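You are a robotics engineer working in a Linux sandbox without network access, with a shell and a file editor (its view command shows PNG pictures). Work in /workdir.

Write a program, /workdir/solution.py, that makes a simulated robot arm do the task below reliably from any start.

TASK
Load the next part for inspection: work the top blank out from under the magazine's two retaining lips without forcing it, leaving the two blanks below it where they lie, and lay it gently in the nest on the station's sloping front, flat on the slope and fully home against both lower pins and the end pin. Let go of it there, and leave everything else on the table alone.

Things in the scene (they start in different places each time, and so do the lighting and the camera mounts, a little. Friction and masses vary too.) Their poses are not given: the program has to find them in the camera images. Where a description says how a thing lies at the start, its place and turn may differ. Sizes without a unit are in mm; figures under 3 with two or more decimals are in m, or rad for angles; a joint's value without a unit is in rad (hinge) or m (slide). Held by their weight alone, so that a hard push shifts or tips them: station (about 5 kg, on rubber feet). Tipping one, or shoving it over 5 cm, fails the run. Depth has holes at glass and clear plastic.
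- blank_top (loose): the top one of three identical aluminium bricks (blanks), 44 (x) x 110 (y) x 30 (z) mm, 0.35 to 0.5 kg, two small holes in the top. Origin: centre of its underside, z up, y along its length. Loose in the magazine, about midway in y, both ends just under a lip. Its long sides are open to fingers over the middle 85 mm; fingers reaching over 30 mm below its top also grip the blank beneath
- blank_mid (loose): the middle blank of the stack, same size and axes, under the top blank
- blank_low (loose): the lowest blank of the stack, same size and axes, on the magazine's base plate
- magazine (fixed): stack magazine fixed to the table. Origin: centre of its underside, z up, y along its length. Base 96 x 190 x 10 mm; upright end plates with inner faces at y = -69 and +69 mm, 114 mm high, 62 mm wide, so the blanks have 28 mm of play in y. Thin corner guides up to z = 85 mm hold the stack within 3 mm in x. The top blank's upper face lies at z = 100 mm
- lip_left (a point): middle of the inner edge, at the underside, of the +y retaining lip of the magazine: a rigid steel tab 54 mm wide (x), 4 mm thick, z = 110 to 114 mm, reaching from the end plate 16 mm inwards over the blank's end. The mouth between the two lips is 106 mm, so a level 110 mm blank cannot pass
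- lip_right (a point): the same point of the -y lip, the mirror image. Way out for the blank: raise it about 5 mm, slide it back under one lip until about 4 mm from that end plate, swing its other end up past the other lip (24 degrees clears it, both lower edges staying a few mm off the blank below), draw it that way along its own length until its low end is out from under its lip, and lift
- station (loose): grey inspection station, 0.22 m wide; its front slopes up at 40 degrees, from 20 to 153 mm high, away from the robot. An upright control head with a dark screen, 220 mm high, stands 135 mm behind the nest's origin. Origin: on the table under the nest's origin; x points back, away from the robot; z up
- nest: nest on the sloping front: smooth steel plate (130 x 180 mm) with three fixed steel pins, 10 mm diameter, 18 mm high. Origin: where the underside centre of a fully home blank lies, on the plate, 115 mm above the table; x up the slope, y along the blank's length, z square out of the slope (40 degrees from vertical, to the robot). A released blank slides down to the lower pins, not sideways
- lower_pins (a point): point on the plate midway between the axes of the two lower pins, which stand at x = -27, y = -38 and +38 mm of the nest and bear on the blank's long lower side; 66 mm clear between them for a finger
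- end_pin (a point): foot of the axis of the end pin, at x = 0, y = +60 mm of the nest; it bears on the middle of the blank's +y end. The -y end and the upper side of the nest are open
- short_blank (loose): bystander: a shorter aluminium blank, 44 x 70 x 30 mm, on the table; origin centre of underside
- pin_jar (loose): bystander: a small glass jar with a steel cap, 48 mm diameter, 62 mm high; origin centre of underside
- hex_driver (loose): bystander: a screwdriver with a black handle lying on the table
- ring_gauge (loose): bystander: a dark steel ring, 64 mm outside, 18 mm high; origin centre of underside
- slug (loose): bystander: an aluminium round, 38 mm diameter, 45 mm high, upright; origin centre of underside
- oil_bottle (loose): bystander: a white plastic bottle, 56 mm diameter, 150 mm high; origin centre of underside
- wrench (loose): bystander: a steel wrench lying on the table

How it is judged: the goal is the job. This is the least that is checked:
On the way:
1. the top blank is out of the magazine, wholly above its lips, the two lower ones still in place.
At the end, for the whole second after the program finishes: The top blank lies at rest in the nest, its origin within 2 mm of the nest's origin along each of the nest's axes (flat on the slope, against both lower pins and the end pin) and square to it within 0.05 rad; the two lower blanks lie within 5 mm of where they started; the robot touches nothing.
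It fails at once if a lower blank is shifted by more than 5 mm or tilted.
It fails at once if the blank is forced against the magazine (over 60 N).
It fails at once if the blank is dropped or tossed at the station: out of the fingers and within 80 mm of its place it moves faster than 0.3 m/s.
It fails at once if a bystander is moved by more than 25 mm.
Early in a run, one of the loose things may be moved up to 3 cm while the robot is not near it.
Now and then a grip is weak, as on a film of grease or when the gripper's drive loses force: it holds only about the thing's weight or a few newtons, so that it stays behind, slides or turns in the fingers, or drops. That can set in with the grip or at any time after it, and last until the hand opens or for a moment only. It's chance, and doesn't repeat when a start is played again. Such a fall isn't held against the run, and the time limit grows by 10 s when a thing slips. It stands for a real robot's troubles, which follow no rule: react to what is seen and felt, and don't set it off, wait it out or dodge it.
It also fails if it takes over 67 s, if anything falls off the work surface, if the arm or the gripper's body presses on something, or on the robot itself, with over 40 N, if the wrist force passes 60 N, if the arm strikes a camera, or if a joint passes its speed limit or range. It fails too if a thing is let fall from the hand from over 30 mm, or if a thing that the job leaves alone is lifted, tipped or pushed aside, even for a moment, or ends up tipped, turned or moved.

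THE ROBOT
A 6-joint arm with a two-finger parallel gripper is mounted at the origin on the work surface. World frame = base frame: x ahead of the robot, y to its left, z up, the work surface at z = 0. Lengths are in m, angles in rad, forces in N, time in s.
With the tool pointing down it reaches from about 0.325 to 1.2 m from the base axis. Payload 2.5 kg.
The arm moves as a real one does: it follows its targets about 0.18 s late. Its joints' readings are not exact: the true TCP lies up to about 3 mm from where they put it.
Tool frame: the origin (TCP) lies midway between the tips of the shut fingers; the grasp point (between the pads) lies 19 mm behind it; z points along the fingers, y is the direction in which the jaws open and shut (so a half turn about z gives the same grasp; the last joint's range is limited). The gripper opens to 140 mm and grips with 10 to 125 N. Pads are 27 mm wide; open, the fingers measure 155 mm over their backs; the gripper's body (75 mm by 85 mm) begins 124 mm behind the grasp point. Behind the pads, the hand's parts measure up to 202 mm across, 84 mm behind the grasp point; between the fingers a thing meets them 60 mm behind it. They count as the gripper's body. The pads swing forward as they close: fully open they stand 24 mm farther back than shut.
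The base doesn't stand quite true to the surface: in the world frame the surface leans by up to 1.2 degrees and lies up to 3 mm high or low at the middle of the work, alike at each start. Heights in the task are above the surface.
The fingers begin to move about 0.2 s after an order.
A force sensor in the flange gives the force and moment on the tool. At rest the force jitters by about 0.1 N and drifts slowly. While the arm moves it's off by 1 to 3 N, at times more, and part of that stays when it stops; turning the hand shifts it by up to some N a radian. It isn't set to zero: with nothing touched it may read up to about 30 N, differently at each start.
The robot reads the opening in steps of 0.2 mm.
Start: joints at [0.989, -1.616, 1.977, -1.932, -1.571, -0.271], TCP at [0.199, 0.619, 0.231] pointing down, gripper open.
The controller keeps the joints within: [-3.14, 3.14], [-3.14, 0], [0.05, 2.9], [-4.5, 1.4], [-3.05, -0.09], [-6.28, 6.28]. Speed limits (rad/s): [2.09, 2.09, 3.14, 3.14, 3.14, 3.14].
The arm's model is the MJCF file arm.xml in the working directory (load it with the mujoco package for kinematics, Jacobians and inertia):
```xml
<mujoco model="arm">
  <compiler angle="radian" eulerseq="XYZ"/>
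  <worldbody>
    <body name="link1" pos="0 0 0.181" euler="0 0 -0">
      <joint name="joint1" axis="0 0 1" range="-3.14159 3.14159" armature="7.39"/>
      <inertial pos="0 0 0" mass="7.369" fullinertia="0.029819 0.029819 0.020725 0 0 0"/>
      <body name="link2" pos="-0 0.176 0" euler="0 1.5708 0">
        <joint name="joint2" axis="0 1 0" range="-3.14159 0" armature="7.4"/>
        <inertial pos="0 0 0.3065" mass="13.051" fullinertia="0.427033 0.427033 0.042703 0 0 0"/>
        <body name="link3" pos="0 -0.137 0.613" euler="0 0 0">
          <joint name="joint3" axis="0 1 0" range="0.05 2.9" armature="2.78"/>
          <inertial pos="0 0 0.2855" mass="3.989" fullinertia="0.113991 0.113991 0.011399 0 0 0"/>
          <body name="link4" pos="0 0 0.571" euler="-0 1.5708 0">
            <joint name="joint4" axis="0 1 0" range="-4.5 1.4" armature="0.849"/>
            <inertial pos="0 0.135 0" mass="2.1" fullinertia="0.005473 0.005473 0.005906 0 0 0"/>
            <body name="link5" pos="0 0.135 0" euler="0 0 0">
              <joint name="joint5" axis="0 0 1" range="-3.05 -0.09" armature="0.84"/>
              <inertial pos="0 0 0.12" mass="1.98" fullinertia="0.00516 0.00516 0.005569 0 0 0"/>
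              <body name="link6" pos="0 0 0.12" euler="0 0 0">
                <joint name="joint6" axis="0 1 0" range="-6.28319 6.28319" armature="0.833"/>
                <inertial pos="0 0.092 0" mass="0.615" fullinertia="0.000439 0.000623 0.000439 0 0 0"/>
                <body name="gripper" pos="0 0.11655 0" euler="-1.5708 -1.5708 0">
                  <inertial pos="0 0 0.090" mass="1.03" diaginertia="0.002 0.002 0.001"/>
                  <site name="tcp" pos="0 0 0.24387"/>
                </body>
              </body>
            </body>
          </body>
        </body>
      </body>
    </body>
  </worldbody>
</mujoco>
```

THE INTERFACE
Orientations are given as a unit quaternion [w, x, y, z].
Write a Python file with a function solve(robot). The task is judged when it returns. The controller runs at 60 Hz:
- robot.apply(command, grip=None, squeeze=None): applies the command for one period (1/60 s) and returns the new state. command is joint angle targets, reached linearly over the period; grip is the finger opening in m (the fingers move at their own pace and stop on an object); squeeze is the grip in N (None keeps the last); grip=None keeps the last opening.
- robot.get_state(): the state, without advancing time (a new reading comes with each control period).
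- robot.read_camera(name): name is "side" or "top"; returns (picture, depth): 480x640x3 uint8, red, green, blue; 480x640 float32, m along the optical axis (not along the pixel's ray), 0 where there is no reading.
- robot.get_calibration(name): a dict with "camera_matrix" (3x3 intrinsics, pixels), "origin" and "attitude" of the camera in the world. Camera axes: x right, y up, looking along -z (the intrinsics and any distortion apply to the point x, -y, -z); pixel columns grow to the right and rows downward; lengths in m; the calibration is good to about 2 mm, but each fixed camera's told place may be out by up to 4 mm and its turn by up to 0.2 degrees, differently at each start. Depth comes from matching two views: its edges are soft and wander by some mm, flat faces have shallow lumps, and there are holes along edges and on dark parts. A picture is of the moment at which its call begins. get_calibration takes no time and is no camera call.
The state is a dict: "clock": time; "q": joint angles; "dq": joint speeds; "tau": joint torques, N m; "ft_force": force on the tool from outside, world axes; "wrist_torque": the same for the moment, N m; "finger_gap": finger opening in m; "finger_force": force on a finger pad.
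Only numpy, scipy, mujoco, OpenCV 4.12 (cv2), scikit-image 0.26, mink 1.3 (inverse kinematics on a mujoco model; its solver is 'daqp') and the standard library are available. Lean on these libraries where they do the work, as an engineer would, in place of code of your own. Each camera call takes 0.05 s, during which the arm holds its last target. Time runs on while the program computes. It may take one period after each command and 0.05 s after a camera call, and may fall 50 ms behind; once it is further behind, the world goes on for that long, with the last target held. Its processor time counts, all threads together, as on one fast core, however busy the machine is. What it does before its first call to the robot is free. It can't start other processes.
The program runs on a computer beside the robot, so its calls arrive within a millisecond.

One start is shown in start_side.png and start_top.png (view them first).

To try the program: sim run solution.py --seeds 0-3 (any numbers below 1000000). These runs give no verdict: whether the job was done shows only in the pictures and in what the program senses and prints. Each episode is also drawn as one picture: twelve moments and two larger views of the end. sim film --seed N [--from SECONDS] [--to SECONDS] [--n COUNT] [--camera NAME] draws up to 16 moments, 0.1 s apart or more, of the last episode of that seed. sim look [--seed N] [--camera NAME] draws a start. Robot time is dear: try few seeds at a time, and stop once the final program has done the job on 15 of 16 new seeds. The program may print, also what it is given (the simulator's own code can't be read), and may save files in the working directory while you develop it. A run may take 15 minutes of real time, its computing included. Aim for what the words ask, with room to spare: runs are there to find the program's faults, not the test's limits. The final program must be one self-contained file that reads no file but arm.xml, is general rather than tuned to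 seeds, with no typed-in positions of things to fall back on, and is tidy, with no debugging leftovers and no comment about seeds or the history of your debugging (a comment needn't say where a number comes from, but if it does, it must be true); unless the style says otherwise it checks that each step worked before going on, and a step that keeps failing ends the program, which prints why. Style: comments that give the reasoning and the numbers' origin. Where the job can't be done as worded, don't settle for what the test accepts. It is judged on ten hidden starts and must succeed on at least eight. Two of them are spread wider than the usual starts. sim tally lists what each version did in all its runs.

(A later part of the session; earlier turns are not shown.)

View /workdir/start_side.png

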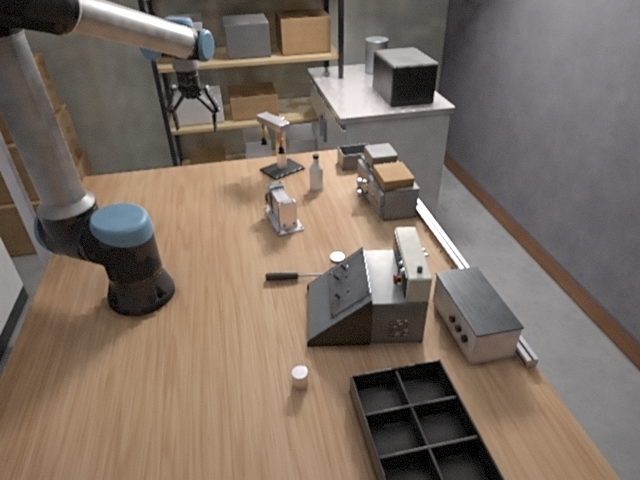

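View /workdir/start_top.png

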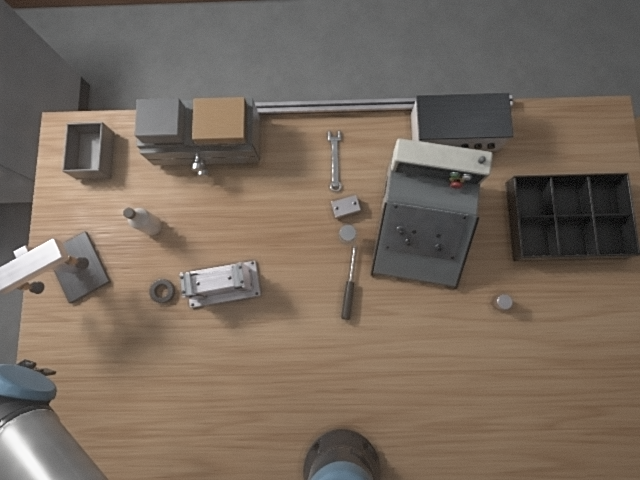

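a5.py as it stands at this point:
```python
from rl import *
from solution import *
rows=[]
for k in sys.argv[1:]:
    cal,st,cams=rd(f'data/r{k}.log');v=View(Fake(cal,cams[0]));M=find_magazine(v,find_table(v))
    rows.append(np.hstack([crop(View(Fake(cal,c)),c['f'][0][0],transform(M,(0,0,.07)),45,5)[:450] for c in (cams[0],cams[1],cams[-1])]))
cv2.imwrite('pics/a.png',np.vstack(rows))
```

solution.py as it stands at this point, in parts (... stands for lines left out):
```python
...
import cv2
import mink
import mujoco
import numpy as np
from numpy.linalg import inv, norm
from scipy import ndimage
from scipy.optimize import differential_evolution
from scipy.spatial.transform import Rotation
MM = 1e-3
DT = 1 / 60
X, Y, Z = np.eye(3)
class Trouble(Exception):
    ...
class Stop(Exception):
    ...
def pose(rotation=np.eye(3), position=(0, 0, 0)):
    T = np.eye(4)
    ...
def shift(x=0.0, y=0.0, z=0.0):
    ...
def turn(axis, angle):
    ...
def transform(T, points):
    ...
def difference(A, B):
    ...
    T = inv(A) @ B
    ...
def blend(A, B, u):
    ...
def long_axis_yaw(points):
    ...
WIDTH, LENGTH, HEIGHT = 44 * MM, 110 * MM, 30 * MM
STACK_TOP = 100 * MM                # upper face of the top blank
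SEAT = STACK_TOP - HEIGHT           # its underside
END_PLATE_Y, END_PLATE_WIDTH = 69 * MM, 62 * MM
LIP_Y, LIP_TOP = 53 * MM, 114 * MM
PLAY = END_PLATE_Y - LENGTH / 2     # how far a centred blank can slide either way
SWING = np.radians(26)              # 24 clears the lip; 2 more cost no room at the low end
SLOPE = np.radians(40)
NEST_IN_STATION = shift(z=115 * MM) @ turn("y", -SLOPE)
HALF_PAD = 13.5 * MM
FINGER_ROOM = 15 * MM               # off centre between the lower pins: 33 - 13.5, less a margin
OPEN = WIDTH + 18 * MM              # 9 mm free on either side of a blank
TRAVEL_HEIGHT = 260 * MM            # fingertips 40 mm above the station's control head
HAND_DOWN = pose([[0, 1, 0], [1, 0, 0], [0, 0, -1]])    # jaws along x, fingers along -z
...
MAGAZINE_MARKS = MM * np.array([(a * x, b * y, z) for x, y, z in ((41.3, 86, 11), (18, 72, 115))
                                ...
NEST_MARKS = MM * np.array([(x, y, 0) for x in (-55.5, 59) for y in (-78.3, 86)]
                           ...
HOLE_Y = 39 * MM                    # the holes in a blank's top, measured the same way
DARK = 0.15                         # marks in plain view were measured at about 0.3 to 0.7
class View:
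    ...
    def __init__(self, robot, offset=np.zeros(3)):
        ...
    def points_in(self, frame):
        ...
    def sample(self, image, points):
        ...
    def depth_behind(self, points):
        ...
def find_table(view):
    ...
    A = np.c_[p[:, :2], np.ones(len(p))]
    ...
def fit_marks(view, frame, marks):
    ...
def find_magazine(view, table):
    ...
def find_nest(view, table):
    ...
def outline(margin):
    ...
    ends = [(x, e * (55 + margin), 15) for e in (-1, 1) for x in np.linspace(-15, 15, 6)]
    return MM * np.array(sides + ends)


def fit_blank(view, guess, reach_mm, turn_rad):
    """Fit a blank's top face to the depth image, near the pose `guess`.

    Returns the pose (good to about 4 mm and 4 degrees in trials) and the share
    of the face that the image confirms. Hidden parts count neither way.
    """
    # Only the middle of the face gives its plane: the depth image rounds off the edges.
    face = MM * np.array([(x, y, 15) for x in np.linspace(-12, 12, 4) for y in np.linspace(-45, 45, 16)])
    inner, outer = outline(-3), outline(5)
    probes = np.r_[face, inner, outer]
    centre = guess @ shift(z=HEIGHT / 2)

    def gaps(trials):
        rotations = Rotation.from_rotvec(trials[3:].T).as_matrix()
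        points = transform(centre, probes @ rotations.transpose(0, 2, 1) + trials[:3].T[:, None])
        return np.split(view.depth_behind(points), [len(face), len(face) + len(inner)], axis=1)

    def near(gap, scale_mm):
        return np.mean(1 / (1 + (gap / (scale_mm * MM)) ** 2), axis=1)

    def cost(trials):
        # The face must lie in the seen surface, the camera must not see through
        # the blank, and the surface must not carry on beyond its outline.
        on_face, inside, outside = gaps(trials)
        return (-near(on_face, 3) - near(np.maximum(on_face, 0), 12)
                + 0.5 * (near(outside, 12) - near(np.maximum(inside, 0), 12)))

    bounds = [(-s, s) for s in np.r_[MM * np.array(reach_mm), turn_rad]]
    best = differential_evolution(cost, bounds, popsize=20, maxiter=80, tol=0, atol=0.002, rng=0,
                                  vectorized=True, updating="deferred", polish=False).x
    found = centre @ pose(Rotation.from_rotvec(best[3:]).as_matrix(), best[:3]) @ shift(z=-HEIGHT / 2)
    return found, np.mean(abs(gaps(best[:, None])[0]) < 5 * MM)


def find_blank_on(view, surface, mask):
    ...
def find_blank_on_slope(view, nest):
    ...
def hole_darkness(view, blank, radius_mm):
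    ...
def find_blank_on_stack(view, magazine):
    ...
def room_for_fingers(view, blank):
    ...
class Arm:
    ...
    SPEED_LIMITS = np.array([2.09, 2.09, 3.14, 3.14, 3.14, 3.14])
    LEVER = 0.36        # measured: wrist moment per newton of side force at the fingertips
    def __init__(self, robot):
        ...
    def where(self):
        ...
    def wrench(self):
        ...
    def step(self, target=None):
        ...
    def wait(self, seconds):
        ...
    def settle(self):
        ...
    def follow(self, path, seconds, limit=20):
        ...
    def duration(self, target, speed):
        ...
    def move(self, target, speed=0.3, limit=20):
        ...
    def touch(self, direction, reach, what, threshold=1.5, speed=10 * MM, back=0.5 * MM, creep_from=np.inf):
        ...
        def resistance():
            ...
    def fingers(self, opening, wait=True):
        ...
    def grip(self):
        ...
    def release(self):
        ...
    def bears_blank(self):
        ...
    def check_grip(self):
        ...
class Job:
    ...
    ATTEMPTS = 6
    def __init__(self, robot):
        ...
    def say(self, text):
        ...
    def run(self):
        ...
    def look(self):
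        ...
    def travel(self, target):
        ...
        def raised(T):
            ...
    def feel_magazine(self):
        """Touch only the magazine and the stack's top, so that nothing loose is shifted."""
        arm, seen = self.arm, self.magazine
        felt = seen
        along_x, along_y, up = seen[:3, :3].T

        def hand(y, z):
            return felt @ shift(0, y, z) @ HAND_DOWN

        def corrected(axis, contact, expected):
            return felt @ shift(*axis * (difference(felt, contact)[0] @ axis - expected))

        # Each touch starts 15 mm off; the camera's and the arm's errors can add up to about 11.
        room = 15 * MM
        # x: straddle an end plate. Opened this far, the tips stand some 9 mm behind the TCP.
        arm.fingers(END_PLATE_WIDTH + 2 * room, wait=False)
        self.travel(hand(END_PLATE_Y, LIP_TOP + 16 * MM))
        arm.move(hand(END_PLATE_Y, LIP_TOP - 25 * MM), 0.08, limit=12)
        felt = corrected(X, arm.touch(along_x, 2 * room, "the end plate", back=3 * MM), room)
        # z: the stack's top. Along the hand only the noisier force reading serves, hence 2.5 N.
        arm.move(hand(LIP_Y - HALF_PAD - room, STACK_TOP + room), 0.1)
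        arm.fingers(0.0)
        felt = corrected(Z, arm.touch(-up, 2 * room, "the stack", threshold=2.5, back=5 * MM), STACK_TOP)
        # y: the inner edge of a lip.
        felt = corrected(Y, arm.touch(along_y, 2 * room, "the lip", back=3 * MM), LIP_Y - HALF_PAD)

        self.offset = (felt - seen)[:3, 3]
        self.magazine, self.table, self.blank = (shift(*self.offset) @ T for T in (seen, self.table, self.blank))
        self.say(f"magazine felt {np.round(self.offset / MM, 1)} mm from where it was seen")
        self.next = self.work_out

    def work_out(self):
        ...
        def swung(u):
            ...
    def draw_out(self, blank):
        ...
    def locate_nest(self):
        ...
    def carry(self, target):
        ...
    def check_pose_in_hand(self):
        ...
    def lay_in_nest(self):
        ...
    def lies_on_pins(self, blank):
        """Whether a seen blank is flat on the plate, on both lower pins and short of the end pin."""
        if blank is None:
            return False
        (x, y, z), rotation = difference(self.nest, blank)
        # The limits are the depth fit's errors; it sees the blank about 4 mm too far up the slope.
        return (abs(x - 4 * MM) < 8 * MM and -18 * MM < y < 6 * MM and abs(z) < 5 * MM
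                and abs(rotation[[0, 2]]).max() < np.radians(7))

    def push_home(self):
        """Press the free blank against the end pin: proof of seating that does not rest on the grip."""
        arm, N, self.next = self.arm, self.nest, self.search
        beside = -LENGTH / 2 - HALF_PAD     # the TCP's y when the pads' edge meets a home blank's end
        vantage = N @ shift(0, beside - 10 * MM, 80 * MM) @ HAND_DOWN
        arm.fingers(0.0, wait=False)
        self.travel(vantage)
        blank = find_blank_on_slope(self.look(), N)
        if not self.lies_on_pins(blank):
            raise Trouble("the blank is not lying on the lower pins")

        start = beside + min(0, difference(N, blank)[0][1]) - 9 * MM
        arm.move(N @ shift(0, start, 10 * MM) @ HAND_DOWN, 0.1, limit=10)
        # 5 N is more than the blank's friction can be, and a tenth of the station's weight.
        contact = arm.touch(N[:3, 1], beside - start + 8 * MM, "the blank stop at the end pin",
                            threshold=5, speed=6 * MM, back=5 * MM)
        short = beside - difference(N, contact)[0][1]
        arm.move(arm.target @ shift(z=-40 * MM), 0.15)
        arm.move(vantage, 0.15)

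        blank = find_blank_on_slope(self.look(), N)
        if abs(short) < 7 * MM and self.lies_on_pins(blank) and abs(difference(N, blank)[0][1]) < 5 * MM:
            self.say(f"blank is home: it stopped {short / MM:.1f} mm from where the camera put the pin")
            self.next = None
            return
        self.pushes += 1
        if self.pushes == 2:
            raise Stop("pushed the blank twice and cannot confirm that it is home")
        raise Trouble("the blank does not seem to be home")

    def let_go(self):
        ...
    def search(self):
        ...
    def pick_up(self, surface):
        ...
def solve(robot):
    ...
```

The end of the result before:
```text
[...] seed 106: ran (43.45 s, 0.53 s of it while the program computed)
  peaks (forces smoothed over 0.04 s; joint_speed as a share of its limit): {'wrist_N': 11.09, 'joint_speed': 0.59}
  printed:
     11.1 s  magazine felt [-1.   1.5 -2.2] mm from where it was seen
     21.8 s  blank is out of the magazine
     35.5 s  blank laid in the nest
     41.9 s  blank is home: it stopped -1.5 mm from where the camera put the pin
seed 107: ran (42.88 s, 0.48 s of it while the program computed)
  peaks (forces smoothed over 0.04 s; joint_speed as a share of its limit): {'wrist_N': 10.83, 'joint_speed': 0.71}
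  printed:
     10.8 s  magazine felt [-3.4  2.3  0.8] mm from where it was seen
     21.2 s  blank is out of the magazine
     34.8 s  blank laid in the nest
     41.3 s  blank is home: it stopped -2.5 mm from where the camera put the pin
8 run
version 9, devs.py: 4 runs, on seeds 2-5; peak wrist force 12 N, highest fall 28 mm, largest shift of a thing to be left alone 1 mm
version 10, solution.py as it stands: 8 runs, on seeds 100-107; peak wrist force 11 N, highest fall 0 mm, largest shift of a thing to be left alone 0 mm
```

```bash
cd /workdir; sim run solution.py --seeds 108-115 | grep -v drawn; sim tally | tail -1; python - <<'E'
import cv2,glob,numpy as np
T=[]
for s in range(100,116):
    im=cv2.imread(sorted(glob.glob(f'pics/film_*_{s}.png'))[-1])[675:,:600][120:300,110:490]
    im=cv2.resize(im,None,fx=1.7,fy=1.7,interpolation=2);cv2.putText(im,str(s),(5,20),0,.7,(0,255,255),2);T.append(im)
T+=[0*T[0]]*2
cv2.imwrite('pics/a.png',np.vstack([np.hstack(T[i:i+3]) for i in range(0,18,3)]))
E
```

View /workdir/pics/a.png

```text
seed 108: ran (43.18 s, 0.47 s of it while the program computed)
  peaks (forces smoothed over 0.04 s; joint_speed as a share of its limit): {'wrist_N': 10.89, 'joint_speed': 0.68}
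  printed:
     11.5 s  magazine felt [-1.3  1.  -1.4] mm from where it was seen
     21.8 s  blank is out of the magazine
     35.2 s  blank laid in the nest
     41.6 s  blank is home: it stopped -2.3 mm from where the camera put the pin
seed 109: ran (59.55 s, 0.97 s of it while the program computed)
  peaks (forces smoothed over 0.04 s; joint_speed as a share of its limit): {'wrist_N': 9.69, 'joint_speed': 0.72}
  printed:
     11.5 s  magazine felt [0.2 4.6 0.3] mm from where it was seen
     21.9 s  blank is out of the magazine
     36.1 s  blank laid in the nest
     42.6 s  trouble: the blank does not seem to be home
     47.9 s  found the blank on the station
    Stopped: pushed the blank twice and cannot confirm that it is home
seed 110: ran (42.7 s, 0.52 s of it while the program computed)
  peaks (forces smoothed over 0.04 s; joint_speed as a share of its limit): {'wrist_N': 11.35, 'joint_speed': 0.59}
  printed:
     11.0 s  magazine felt [ 5.4 -1.3  4. ] mm from where it was seen
     21.3 s  blank is out of the magazine
     34.5 s  blank laid in the nest
     41.2 s  blank is home: it stopped -3.3 mm from where the camera put the pin
seed 111: ran (45.8 s, 0.52 s of it while the program computed)
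  peaks (forces smoothed over 0.04 s; joint_speed as a share of its limit): {'wrist_N': 10.04, 'joint_speed': 0.6}
  printed:
     13.8 s  magazine felt [  0.1   4.7 -11. ] mm from where it was seen
     24.2 s  blank is out of the magazine
     37.5 s  blank laid in the nest
     44.2 s  blank is home: it stopped -1.8 mm from where the camera put the pin
seed 112: ran (42.5 s, 0.5 s of it while the program computed)
  peaks (forces smoothed over 0.04 s; joint_speed as a share of its limit): {'wrist_N': 10.43, 'joint_speed': 0.66}
  printed:
     11.4 s  magazine felt [ 0.1 -4.1 -7. ] mm from where it was seen
     21.7 s  blank is out of the magazine
     34.7 s  blank laid in the nest
     41.0 s  blank is home: it stopped -0.9 mm from where the camera put the pin
seed 113: ran (45.86 s, 0.64 s of it while the program computed)
  peaks (forces smoothed over 0.04 s; joint_speed as a share of its limit): {'wrist_N': 10.42, 'joint_speed': 0.53}
  printed:
     11.7 s  magazine felt [-5.5 -0.8 -3. ] mm from where it was seen
     14.6 s  trouble: the blank stayed behind
     25.8 s  blank is out of the magazine
     38.2 s  blank laid in the nest
     44.2 s  blank is home: it stopped 0.6 mm from where the camera put the pin
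seed 114: ran (48.83 s, 0.51 s of it while the program computed)
  peaks (forces smoothed over 0.04 s; joint_speed as a share of its limit): {'wrist_N': 11.28, 'joint_speed': 0.62}
  printed:
     12.8 s  magazine felt [-0.   7.6 -0.9] mm from where it was seen
     18.9 s  trouble: the hand met something on its way
     29.3 s  blank is out of the magazine
     41.6 s  blank laid in the nest
     47.3 s  blank is home: it stopped 3.2 mm from where the camera put the pin
seed 115: ran (41.74 s, 0.44 s of it while the program computed)
  peaks (forces smoothed over 0.04 s; joint_speed as a share of its limit): {'wrist_N': 10.39, 'joint_speed': 0.71}
  printed:
     11.2 s  magazine felt [-2.2 -1.3 -1.6] mm from where it was seen
     21.4 s  blank is out of the magazine
     33.9 s  blank laid in the nest
     40.2 s  blank is home: it stopped -0.9 mm from where the camera put the pin
8 run
version 10, solution.py as it stands: 16 runs, on seeds 100-115; peak wrist force 11 N, highest fall 0 mm, largest shift of a thing to be left alone 0 mm
```

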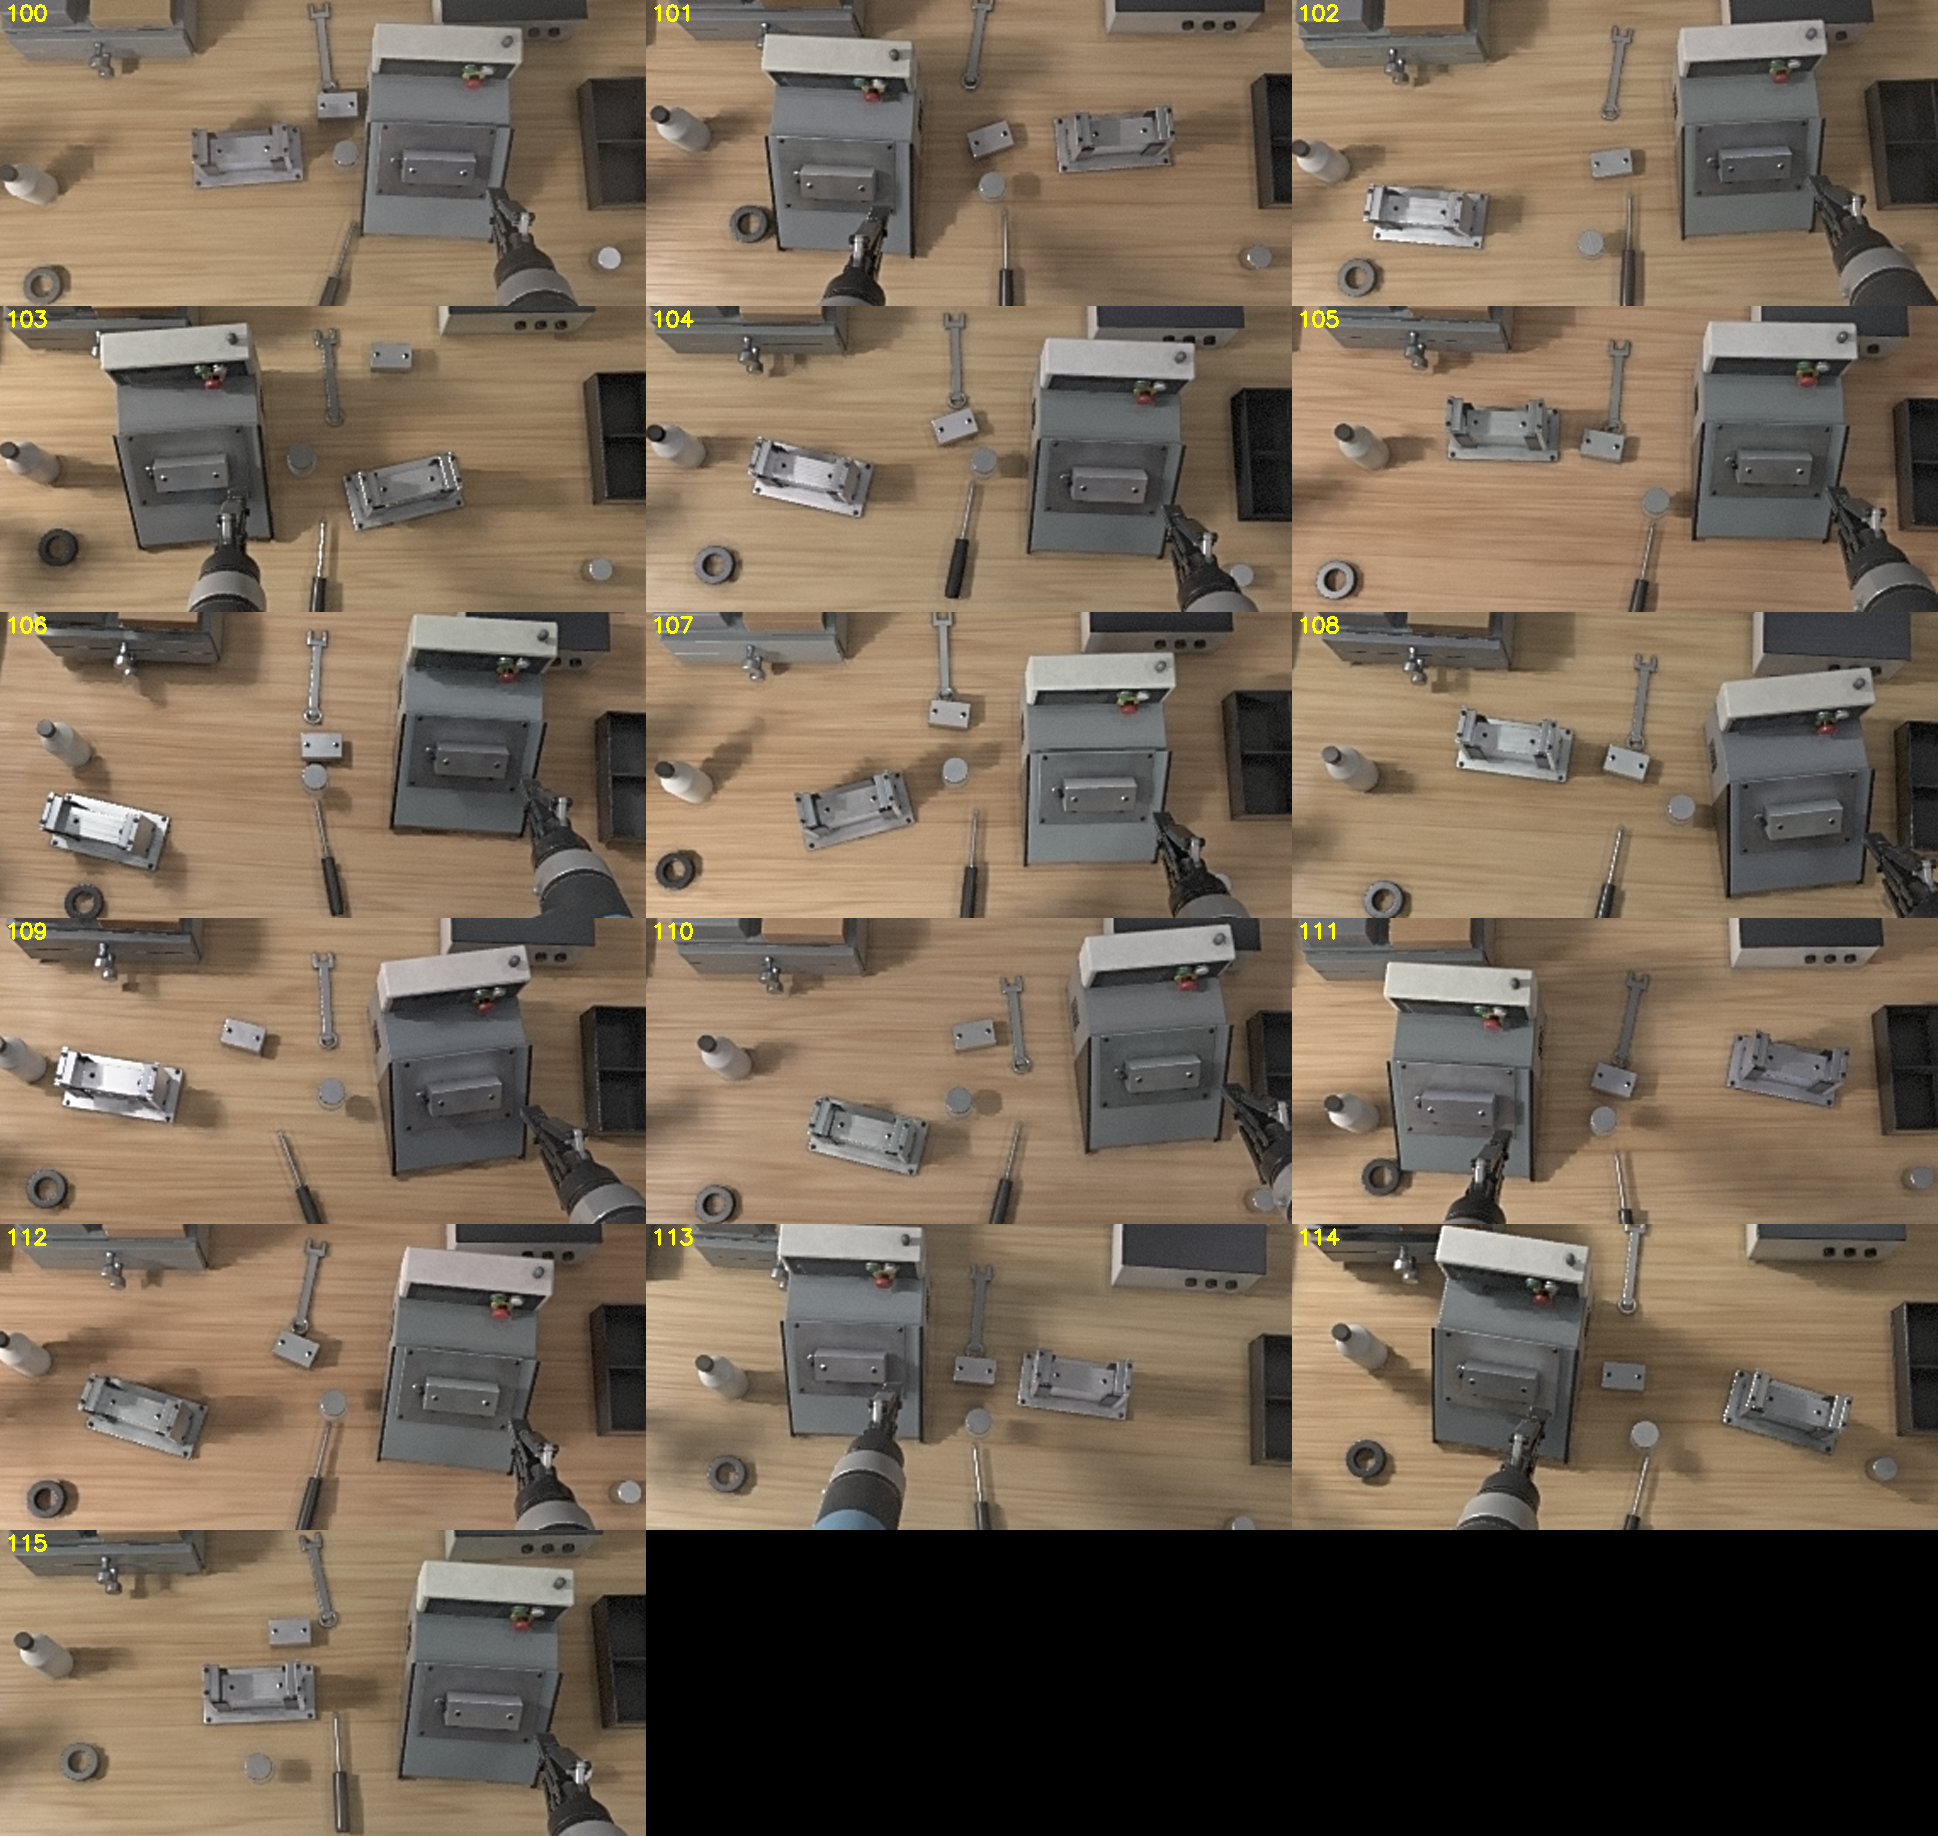

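```bash
cd /workdir; cat solution.py wrap.txt > dev.py; sim run dev.py --seeds 109
```

```text
seed 109: ran (59.38 s, 0.8 s of it while the program computed)
  peaks (forces smoothed over 0.04 s; joint_speed as a share of its limit): {'wrist_N': 9.64, 'joint_speed': 0.72}
  printed:
    data/r8841.log
     11.4 s  magazine felt [0.4 4.4 0.3] mm from where it was seen
     21.8 s  blank is out of the magazine
       fit [0.  0.1 8.4] [-1.7 -0.  -0. ] 0.48 holes [0.45 0.08]
       30.7 the nest's plate [ 9.  -9.  -1.5]
       32.4 the lower pins [-0.4 -9.  -0.5]
       34.3 the end pin [ 0.6  1.9 -0.5]
     36.0 s  blank laid in the nest
       fit [-0.6 -0.8 -5.6] [1.4 2.3 1.7] 1.0 holes [0.41 0.4 ]
       innest [ 3.5  4.  -0.6] [1.4 2.2 0. ]
       41.0 the blank stop at the end pin [  0.  -64.2   5. ]
       fit [-0.3  0.8 -5.2] [0.8 1.8 0.3] 1.0 holes [0.39 0.4 ]
       innest [ 4.   5.4 -0.2] [ 0.8  1.8 -1.1]
     42.5 s  trouble: the blank does not seem to be home
       fit [  0.1  48.6 -27.2] [35.  -5.7 -0.4] 0.38 holes [0.23 0.  ]
       fit [-1.2 -1.5 -6. ] [1.4 0.2 1.5] 1.0 holes [0.43 0.42]
     47.8 s  found the blank on the station
       innest [ 3.3  2.7 -1. ] [ 1.4  0.2 -0.1]
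       fit [-0.8  1.  -5.6] [1.1 2.7 0.7] 1.0 holes [0.39 0.4 ]
       innest [ 3.   4.7 -0.6] [ 1.1  2.7 -1.2]
       56.3 the blank stop at the end pin [  0.  -64.2   5. ]
       fit [-1.1 -0.6 -5.5] [0.8 1.1 0.9] 1.0 holes [0.39 0.38]
       innest [ 2.8  4.4 -0.5] [ 0.8  1.1 -0. ]
     57.8 s  blank is home: it stopped -2.2 mm from where the camera put the pin
seed 109 drawn, picture: /workdir/pics/film_47_109.png
1 run
```

```bash
cd /workdir; python - <<'E'
s=open('solution.py').read()
def rep(a,b):
    global s
    assert s.count(a)==1,a
    s=s.replace(a,b)
rep('''is flat on the plate, on both lower pins and short of the end pin."""''','''is flat on the plate and on both lower pins."""''')
rep('''too far up the slope.
        return (abs(x - 4 * MM) < 8 * MM and -18 * MM < y < 6 * MM and''','''too far up the slope.
        # Lying flat it cannot be past the end pin; 18 mm short, it would be off a lower pin.
        return (abs(x - 4 * MM) < 8 * MM and abs(y) < 18 * MM and''')
rep("abs(difference(N, blank)[0][1]) < 5 * MM:","difference(N, blank)[0][1] > -6 * MM:")
rep("# 5 N is more than the blank's friction can be, and a tenth of the station's weight.","# 5 N is the heaviest blank's weight, ample to slide it, and a tenth of the station's.")
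rep("LIP_TOP - 25 * MM","LIP_TOP - 30 * MM")
rep('arm.touch(-up, 2 * room, "the stack"','arm.touch(-up, 3 * room, "the stack"')
rep("good to about 4 mm and 4 degrees","good to about 5 mm and 4 degrees")
open('solution.py','w').write(s)
E
sim run solution.py --seeds 200-207 | grep -v drawn; sim tally | tail -1
```

```text
seed 200: ran (43.51 s, 0.49 s of it while the program computed)
  peaks (forces smoothed over 0.04 s; joint_speed as a share of its limit): {'wrist_N': 9.04, 'joint_speed': 0.6}
  printed:
     12.7 s  magazine felt [ 3.9  3.2 -6.4] mm from where it was seen
     23.1 s  blank is out of the magazine
     35.9 s  blank laid in the nest
     42.0 s  blank is home: it stopped 0.4 mm from where the camera put the pin
seed 201: ran (42.0 s, 0.48 s of it while the program computed)
  peaks (forces smoothed over 0.04 s; joint_speed as a share of its limit): {'wrist_N': 9.86, 'joint_speed': 0.6}
  printed:
     10.7 s  magazine felt [-2.8 -2.6 -0.5] mm from where it was seen
     21.3 s  blank is out of the magazine
     34.1 s  blank laid in the nest
     40.4 s  blank is home: it stopped -1.6 mm from where the camera put the pin
seed 202: ran (44.65 s, 0.4 s of it while the program computed)
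  peaks (forces smoothed over 0.04 s; joint_speed as a share of its limit): {'wrist_N': 12.99, 'joint_speed': 0.71}
  printed:
     12.9 s  magazine felt [-1.8  1.2 -6.7] mm from where it was seen
     23.5 s  blank is out of the magazine
     37.0 s  blank laid in the nest
     43.1 s  blank is home: it stopped 0.4 mm from where the camera put the pin
seed 203: ran (41.66 s, 0.53 s of it while the program computed)
  peaks (forces smoothed over 0.04 s; joint_speed as a share of its limit): {'wrist_N': 10.74, 'joint_speed': 0.62}
  printed:
     11.4 s  magazine felt [ 0.1 -5.6 -5. ] mm from where it was seen
     21.7 s  blank is out of the magazine
     33.9 s  blank laid in the nest
     40.1 s  blank is home: it stopped -0.8 mm from where the camera put the pin
seed 204: ran (43.4 s, 0.48 s of it while the program computed)
  peaks (forces smoothed over 0.04 s; joint_speed as a share of its limit): {'wrist_N': 8.99, 'joint_speed': 0.61}
  printed:
     11.2 s  magazine felt [-2.9  1.2 -1.1] mm from where it was seen
     21.6 s  blank is out of the magazine
     35.3 s  blank laid in the nest
     41.8 s  blank is home: it stopped -2.4 mm from where the camera put the pin
seed 205: ran (42.54 s, 0.49 s of it while the program computed)
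  peaks (forces smoothed over 0.04 s; joint_speed as a share of its limit): {'wrist_N': 11.01, 'joint_speed': 0.61}
  printed:
     11.4 s  magazine felt [-1.7 -3.2 -6. ] mm from where it was seen
     21.8 s  blank is out of the magazine
     34.7 s  blank laid in the nest
     41.0 s  blank is home: it stopped -0.5 mm from where the camera put the pin
seed 206: ran (42.9 s, 0.52 s of it while the program computed)
  peaks (forces smoothed over 0.04 s; joint_speed as a share of its limit): {'wrist_N': 9.2, 'joint_speed': 0.58}
  printed:
     11.8 s  magazine felt [-2.2 -2.1  0. ] mm from where it was seen
     22.2 s  blank is out of the magazine
     35.1 s  blank laid in the nest
     41.4 s  blank is home: it stopped -0.3 mm from where the camera put the pin
seed 207: ran (50.51 s, 0.49 s of it while the program computed)
  peaks (forces smoothed over 0.04 s; joint_speed as a share of its limit): {'wrist_N': 9.65, 'joint_speed': 0.53}
  printed:
     12.2 s  magazine felt [ 3.9 -0.8 -7.6] mm from where it was seen
     18.4 s  trouble: the blank stayed behind
     28.5 s  blank is out of the magazine
     32.6 s  blank has moved in the fingers by [ 0.  6. -3.] mm, 1 degrees
     42.9 s  blank laid in the nest
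     48.9 s  blank is home: it stopped 0.3 mm from where the camera put the pin
8 run
version 12, solution.py as it stands: 8 runs, on seeds 200-207; peak wrist force 13 N, highest fall 0 mm, largest shift of a thing to be left alone 0 mm
```

```bash
cd /workdir; sim run solution.py --seeds 208-215 | grep -v drawn; sim tally; python - <<'E'
import cv2,glob,numpy as np
T=[]
for s in range(200,216):
    im=cv2.imread(sorted(glob.glob(f'pics/film_*_{s}.png'))[-1])[675:,:600][120:300,110:490]
    im=cv2.resize(im,None,fx=1.7,fy=1.7,interpolation=2);cv2.putText(im,str(s),(5,20),0,.7,(0,255,255),2);T.append(im)
T+=[0*T[0]]*2
cv2.imwrite('pics/a.png',np.vstack([np.hstack(T[i:i+3]) for i in range(0,18,3)]))
E
```

View /workdir/pics/a.png

```text
seed 208: ran (43.5 s, 0.5 s of it while the program computed)
  peaks (forces smoothed over 0.04 s; joint_speed as a share of its limit): {'wrist_N': 10.75, 'joint_speed': 0.64}
  printed:
     11.2 s  magazine felt [-1.5  0.6 -1.6] mm from where it was seen
     21.6 s  blank is out of the magazine
     35.7 s  blank laid in the nest
     42.0 s  blank is home: it stopped -1.0 mm from where the camera put the pin
seed 209: ran (43.73 s, 0.47 s of it while the program computed)
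  peaks (forces smoothed over 0.04 s; joint_speed as a share of its limit): {'wrist_N': 10.95, 'joint_speed': 0.6}
  printed:
     13.1 s  magazine felt [-0.1  4.2 -5.5] mm from where it was seen
     23.4 s  blank is out of the magazine
     36.0 s  blank laid in the nest
     42.2 s  blank is home: it stopped -0.4 mm from where the camera put the pin
seed 210: ran (43.81 s, 0.41 s of it while the program computed)
  peaks (forces smoothed over 0.04 s; joint_speed as a share of its limit): {'wrist_N': 11.52, 'joint_speed': 0.73}
  printed:
     13.3 s  magazine felt [-0.8  7.4 -3.8] mm from where it was seen
     24.0 s  blank is out of the magazine
     36.4 s  blank laid in the nest
     42.3 s  blank is home: it stopped 0.9 mm from where the camera put the pin
seed 211: ran (42.48 s, 0.57 s of it while the program computed)
  peaks (forces smoothed over 0.04 s; joint_speed as a share of its limit): {'wrist_N': 10.54, 'joint_speed': 0.57}
  printed:
     12.1 s  magazine felt [2.2 3.6 4.5] mm from where it was seen
     22.7 s  blank is out of the magazine
     35.2 s  blank laid in the nest
     40.9 s  blank is home: it stopped 3.1 mm from where the camera put the pin
seed 212: ran (43.78 s, 0.47 s of it while the program computed)
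  peaks (forces smoothed over 0.04 s; joint_speed as a share of its limit): {'wrist_N': 10.8, 'joint_speed': 0.61}
  printed:
     12.9 s  magazine felt [-1.8  2.2 -4.6] mm from where it was seen
     23.3 s  blank is out of the magazine
     36.2 s  blank laid in the nest
     42.2 s  blank is home: it stopped 0.6 mm from where the camera put the pin
seed 213: ran (42.41 s, 0.49 s of it while the program computed)
  peaks (forces smoothed over 0.04 s; joint_speed as a share of its limit): {'wrist_N': 10.77, 'joint_speed': 0.61}
  printed:
     11.1 s  magazine felt [ 3.1 -5.  -1.5] mm from where it was seen
     21.6 s  blank is out of the magazine
     34.2 s  blank laid in the nest
     40.9 s  blank is home: it stopped -3.3 mm from where the camera put the pin
seed 214: ran (42.7 s, 0.52 s of it while the program computed)
  peaks (forces smoothed over 0.04 s; joint_speed as a share of its limit): {'wrist_N': 11.05, 'joint_speed': 0.74}
  printed:
     11.6 s  magazine felt [ 2.   0.4 -0.2] mm from where it was seen
     21.8 s  blank is out of the magazine
     34.9 s  blank laid in the nest
     41.2 s  blank is home: it stopped -1.1 mm from where the camera put the pin
seed 215: ran (45.73 s, 0.48 s of it while the program computed)
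  peaks (forces smoothed over 0.04 s; joint_speed as a share of its limit): {'wrist_N': 10.42, 'joint_speed': 0.6}
  printed:
     11.6 s  magazine felt [-1.1 -1.6 -2.9] mm from where it was seen
     14.5 s  trouble: the blank stayed behind
     25.5 s  blank is out of the magazine
     38.1 s  blank laid in the nest
     44.2 s  blank is home: it stopped -0.4 mm from where the camera put the pin
8 run
version 1, grab.py: 6 runs, on seeds 0-5; peak wrist force 0 N, highest fall 0 mm, largest shift of a thing to be left alone 0 mm
version 2, e1.py: 1 runs, on seeds 0; peak wrist force 61 N, highest fall 0 mm, largest shift of a thing to be left alone 0 mm
version 3, e1.py: 1 runs, on seeds 0; peak wrist force 48 N, highest fall 0 mm, largest shift of a thing to be left alone 0 mm
version 4, dev.py: 2 runs, on seeds 0-1; peak wrist force 21 N, highest fall 0 mm, largest shift of a thing to be left alone 0 mm
version 5, dev.py: 4 runs, on seeds 2-5; peak wrist force 24 N, highest fall 0 mm, largest shift of a thing to be left alone 0 mm
version 6, dev.py: 4 runs, on seeds 6-9; peak wrist force 20 N, highest fall 9 mm, largest shift of a thing to be left alone 8 mm
version 7, devf.py: 4 runs, on seeds 2-5; peak wrist force 12 N, highest fall 41 mm, largest shift of a thing to be left alone 127 mm
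version 8, devf.py: 4 runs, on seeds 6-9; peak wrist force 16 N, highest fall 34 mm, largest shift of a thing to be left alone 104 mm
version 9, devs.py: 4 runs, on seeds 2-5; peak wrist force 12 N, highest fall 28 mm, largest shift of a thing to be left alone 1 mm
version 10, solution.py: 16 runs, on seeds 100-115; peak wrist force 11 N, highest fall 0 mm, largest shift of a thing to be left alone 0 mm
version 11, dev.py: 1 runs, on seeds 109; peak wrist force 10 N, highest fall 0 mm, largest shift of a thing to be left alone 0 mm
version 12, solution.py as it stands: 16 runs, on seeds 200-215; peak wrist force 13 N, highest fall 0 mm, largest shift of a thing to be left alone 0 mm
```

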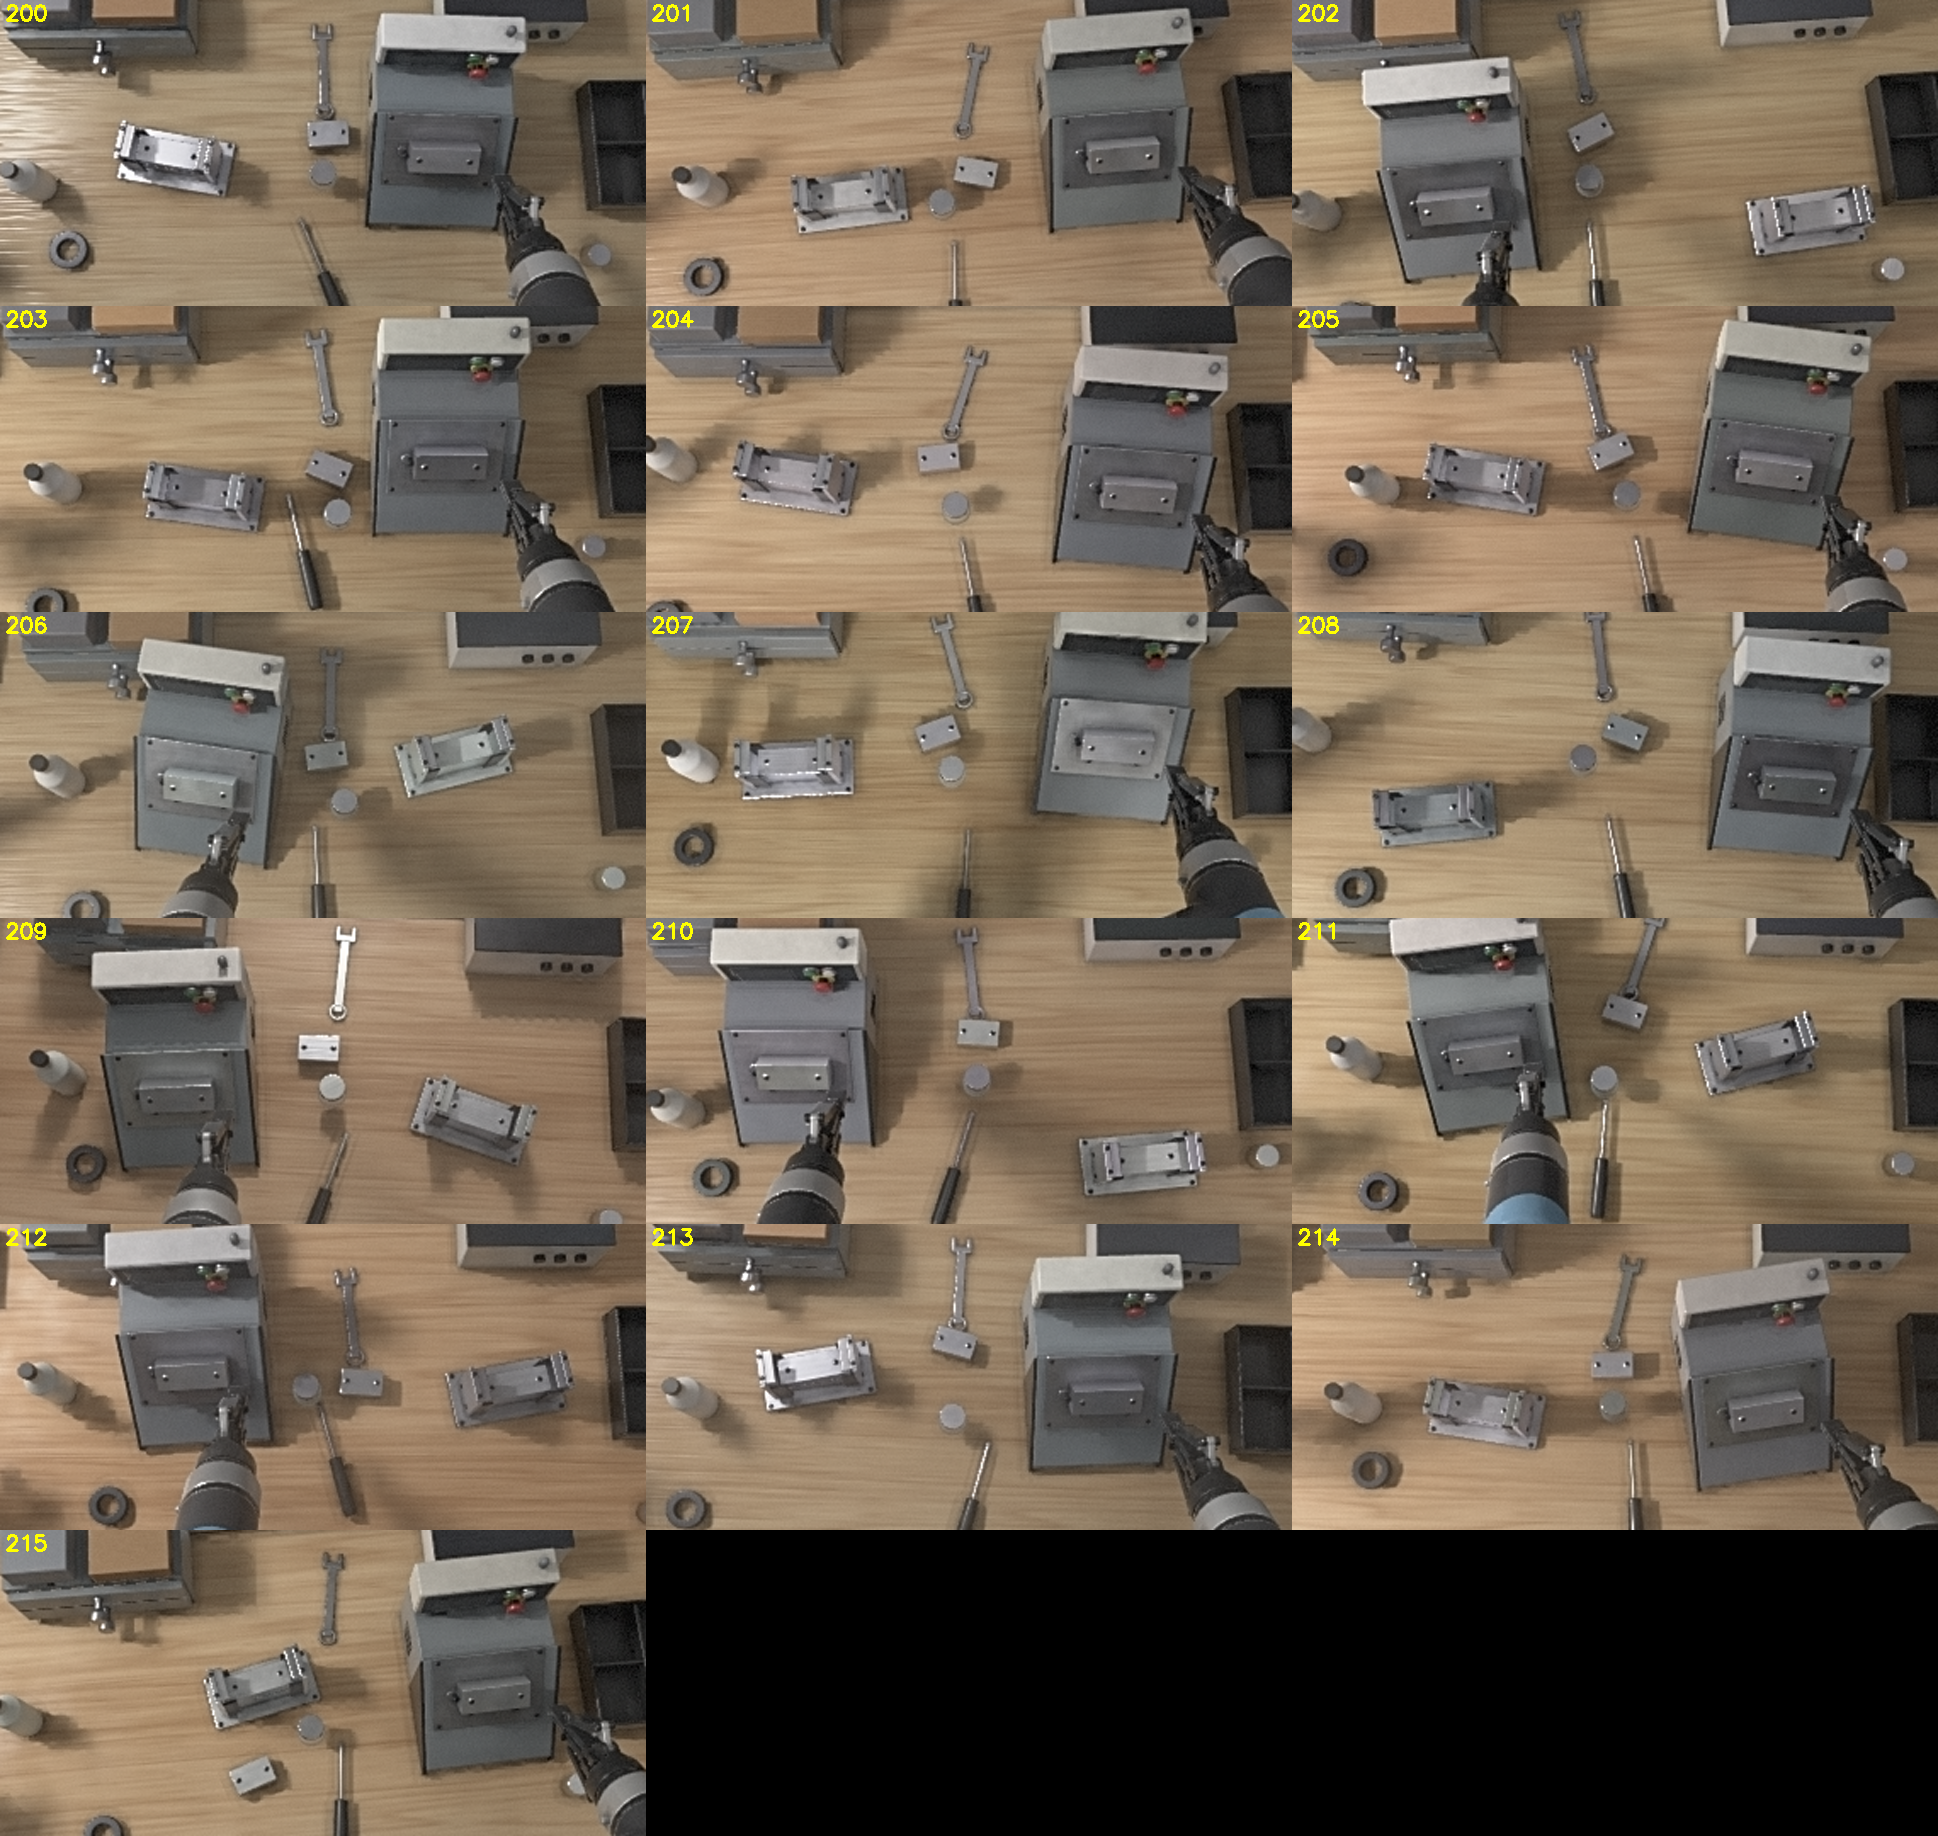

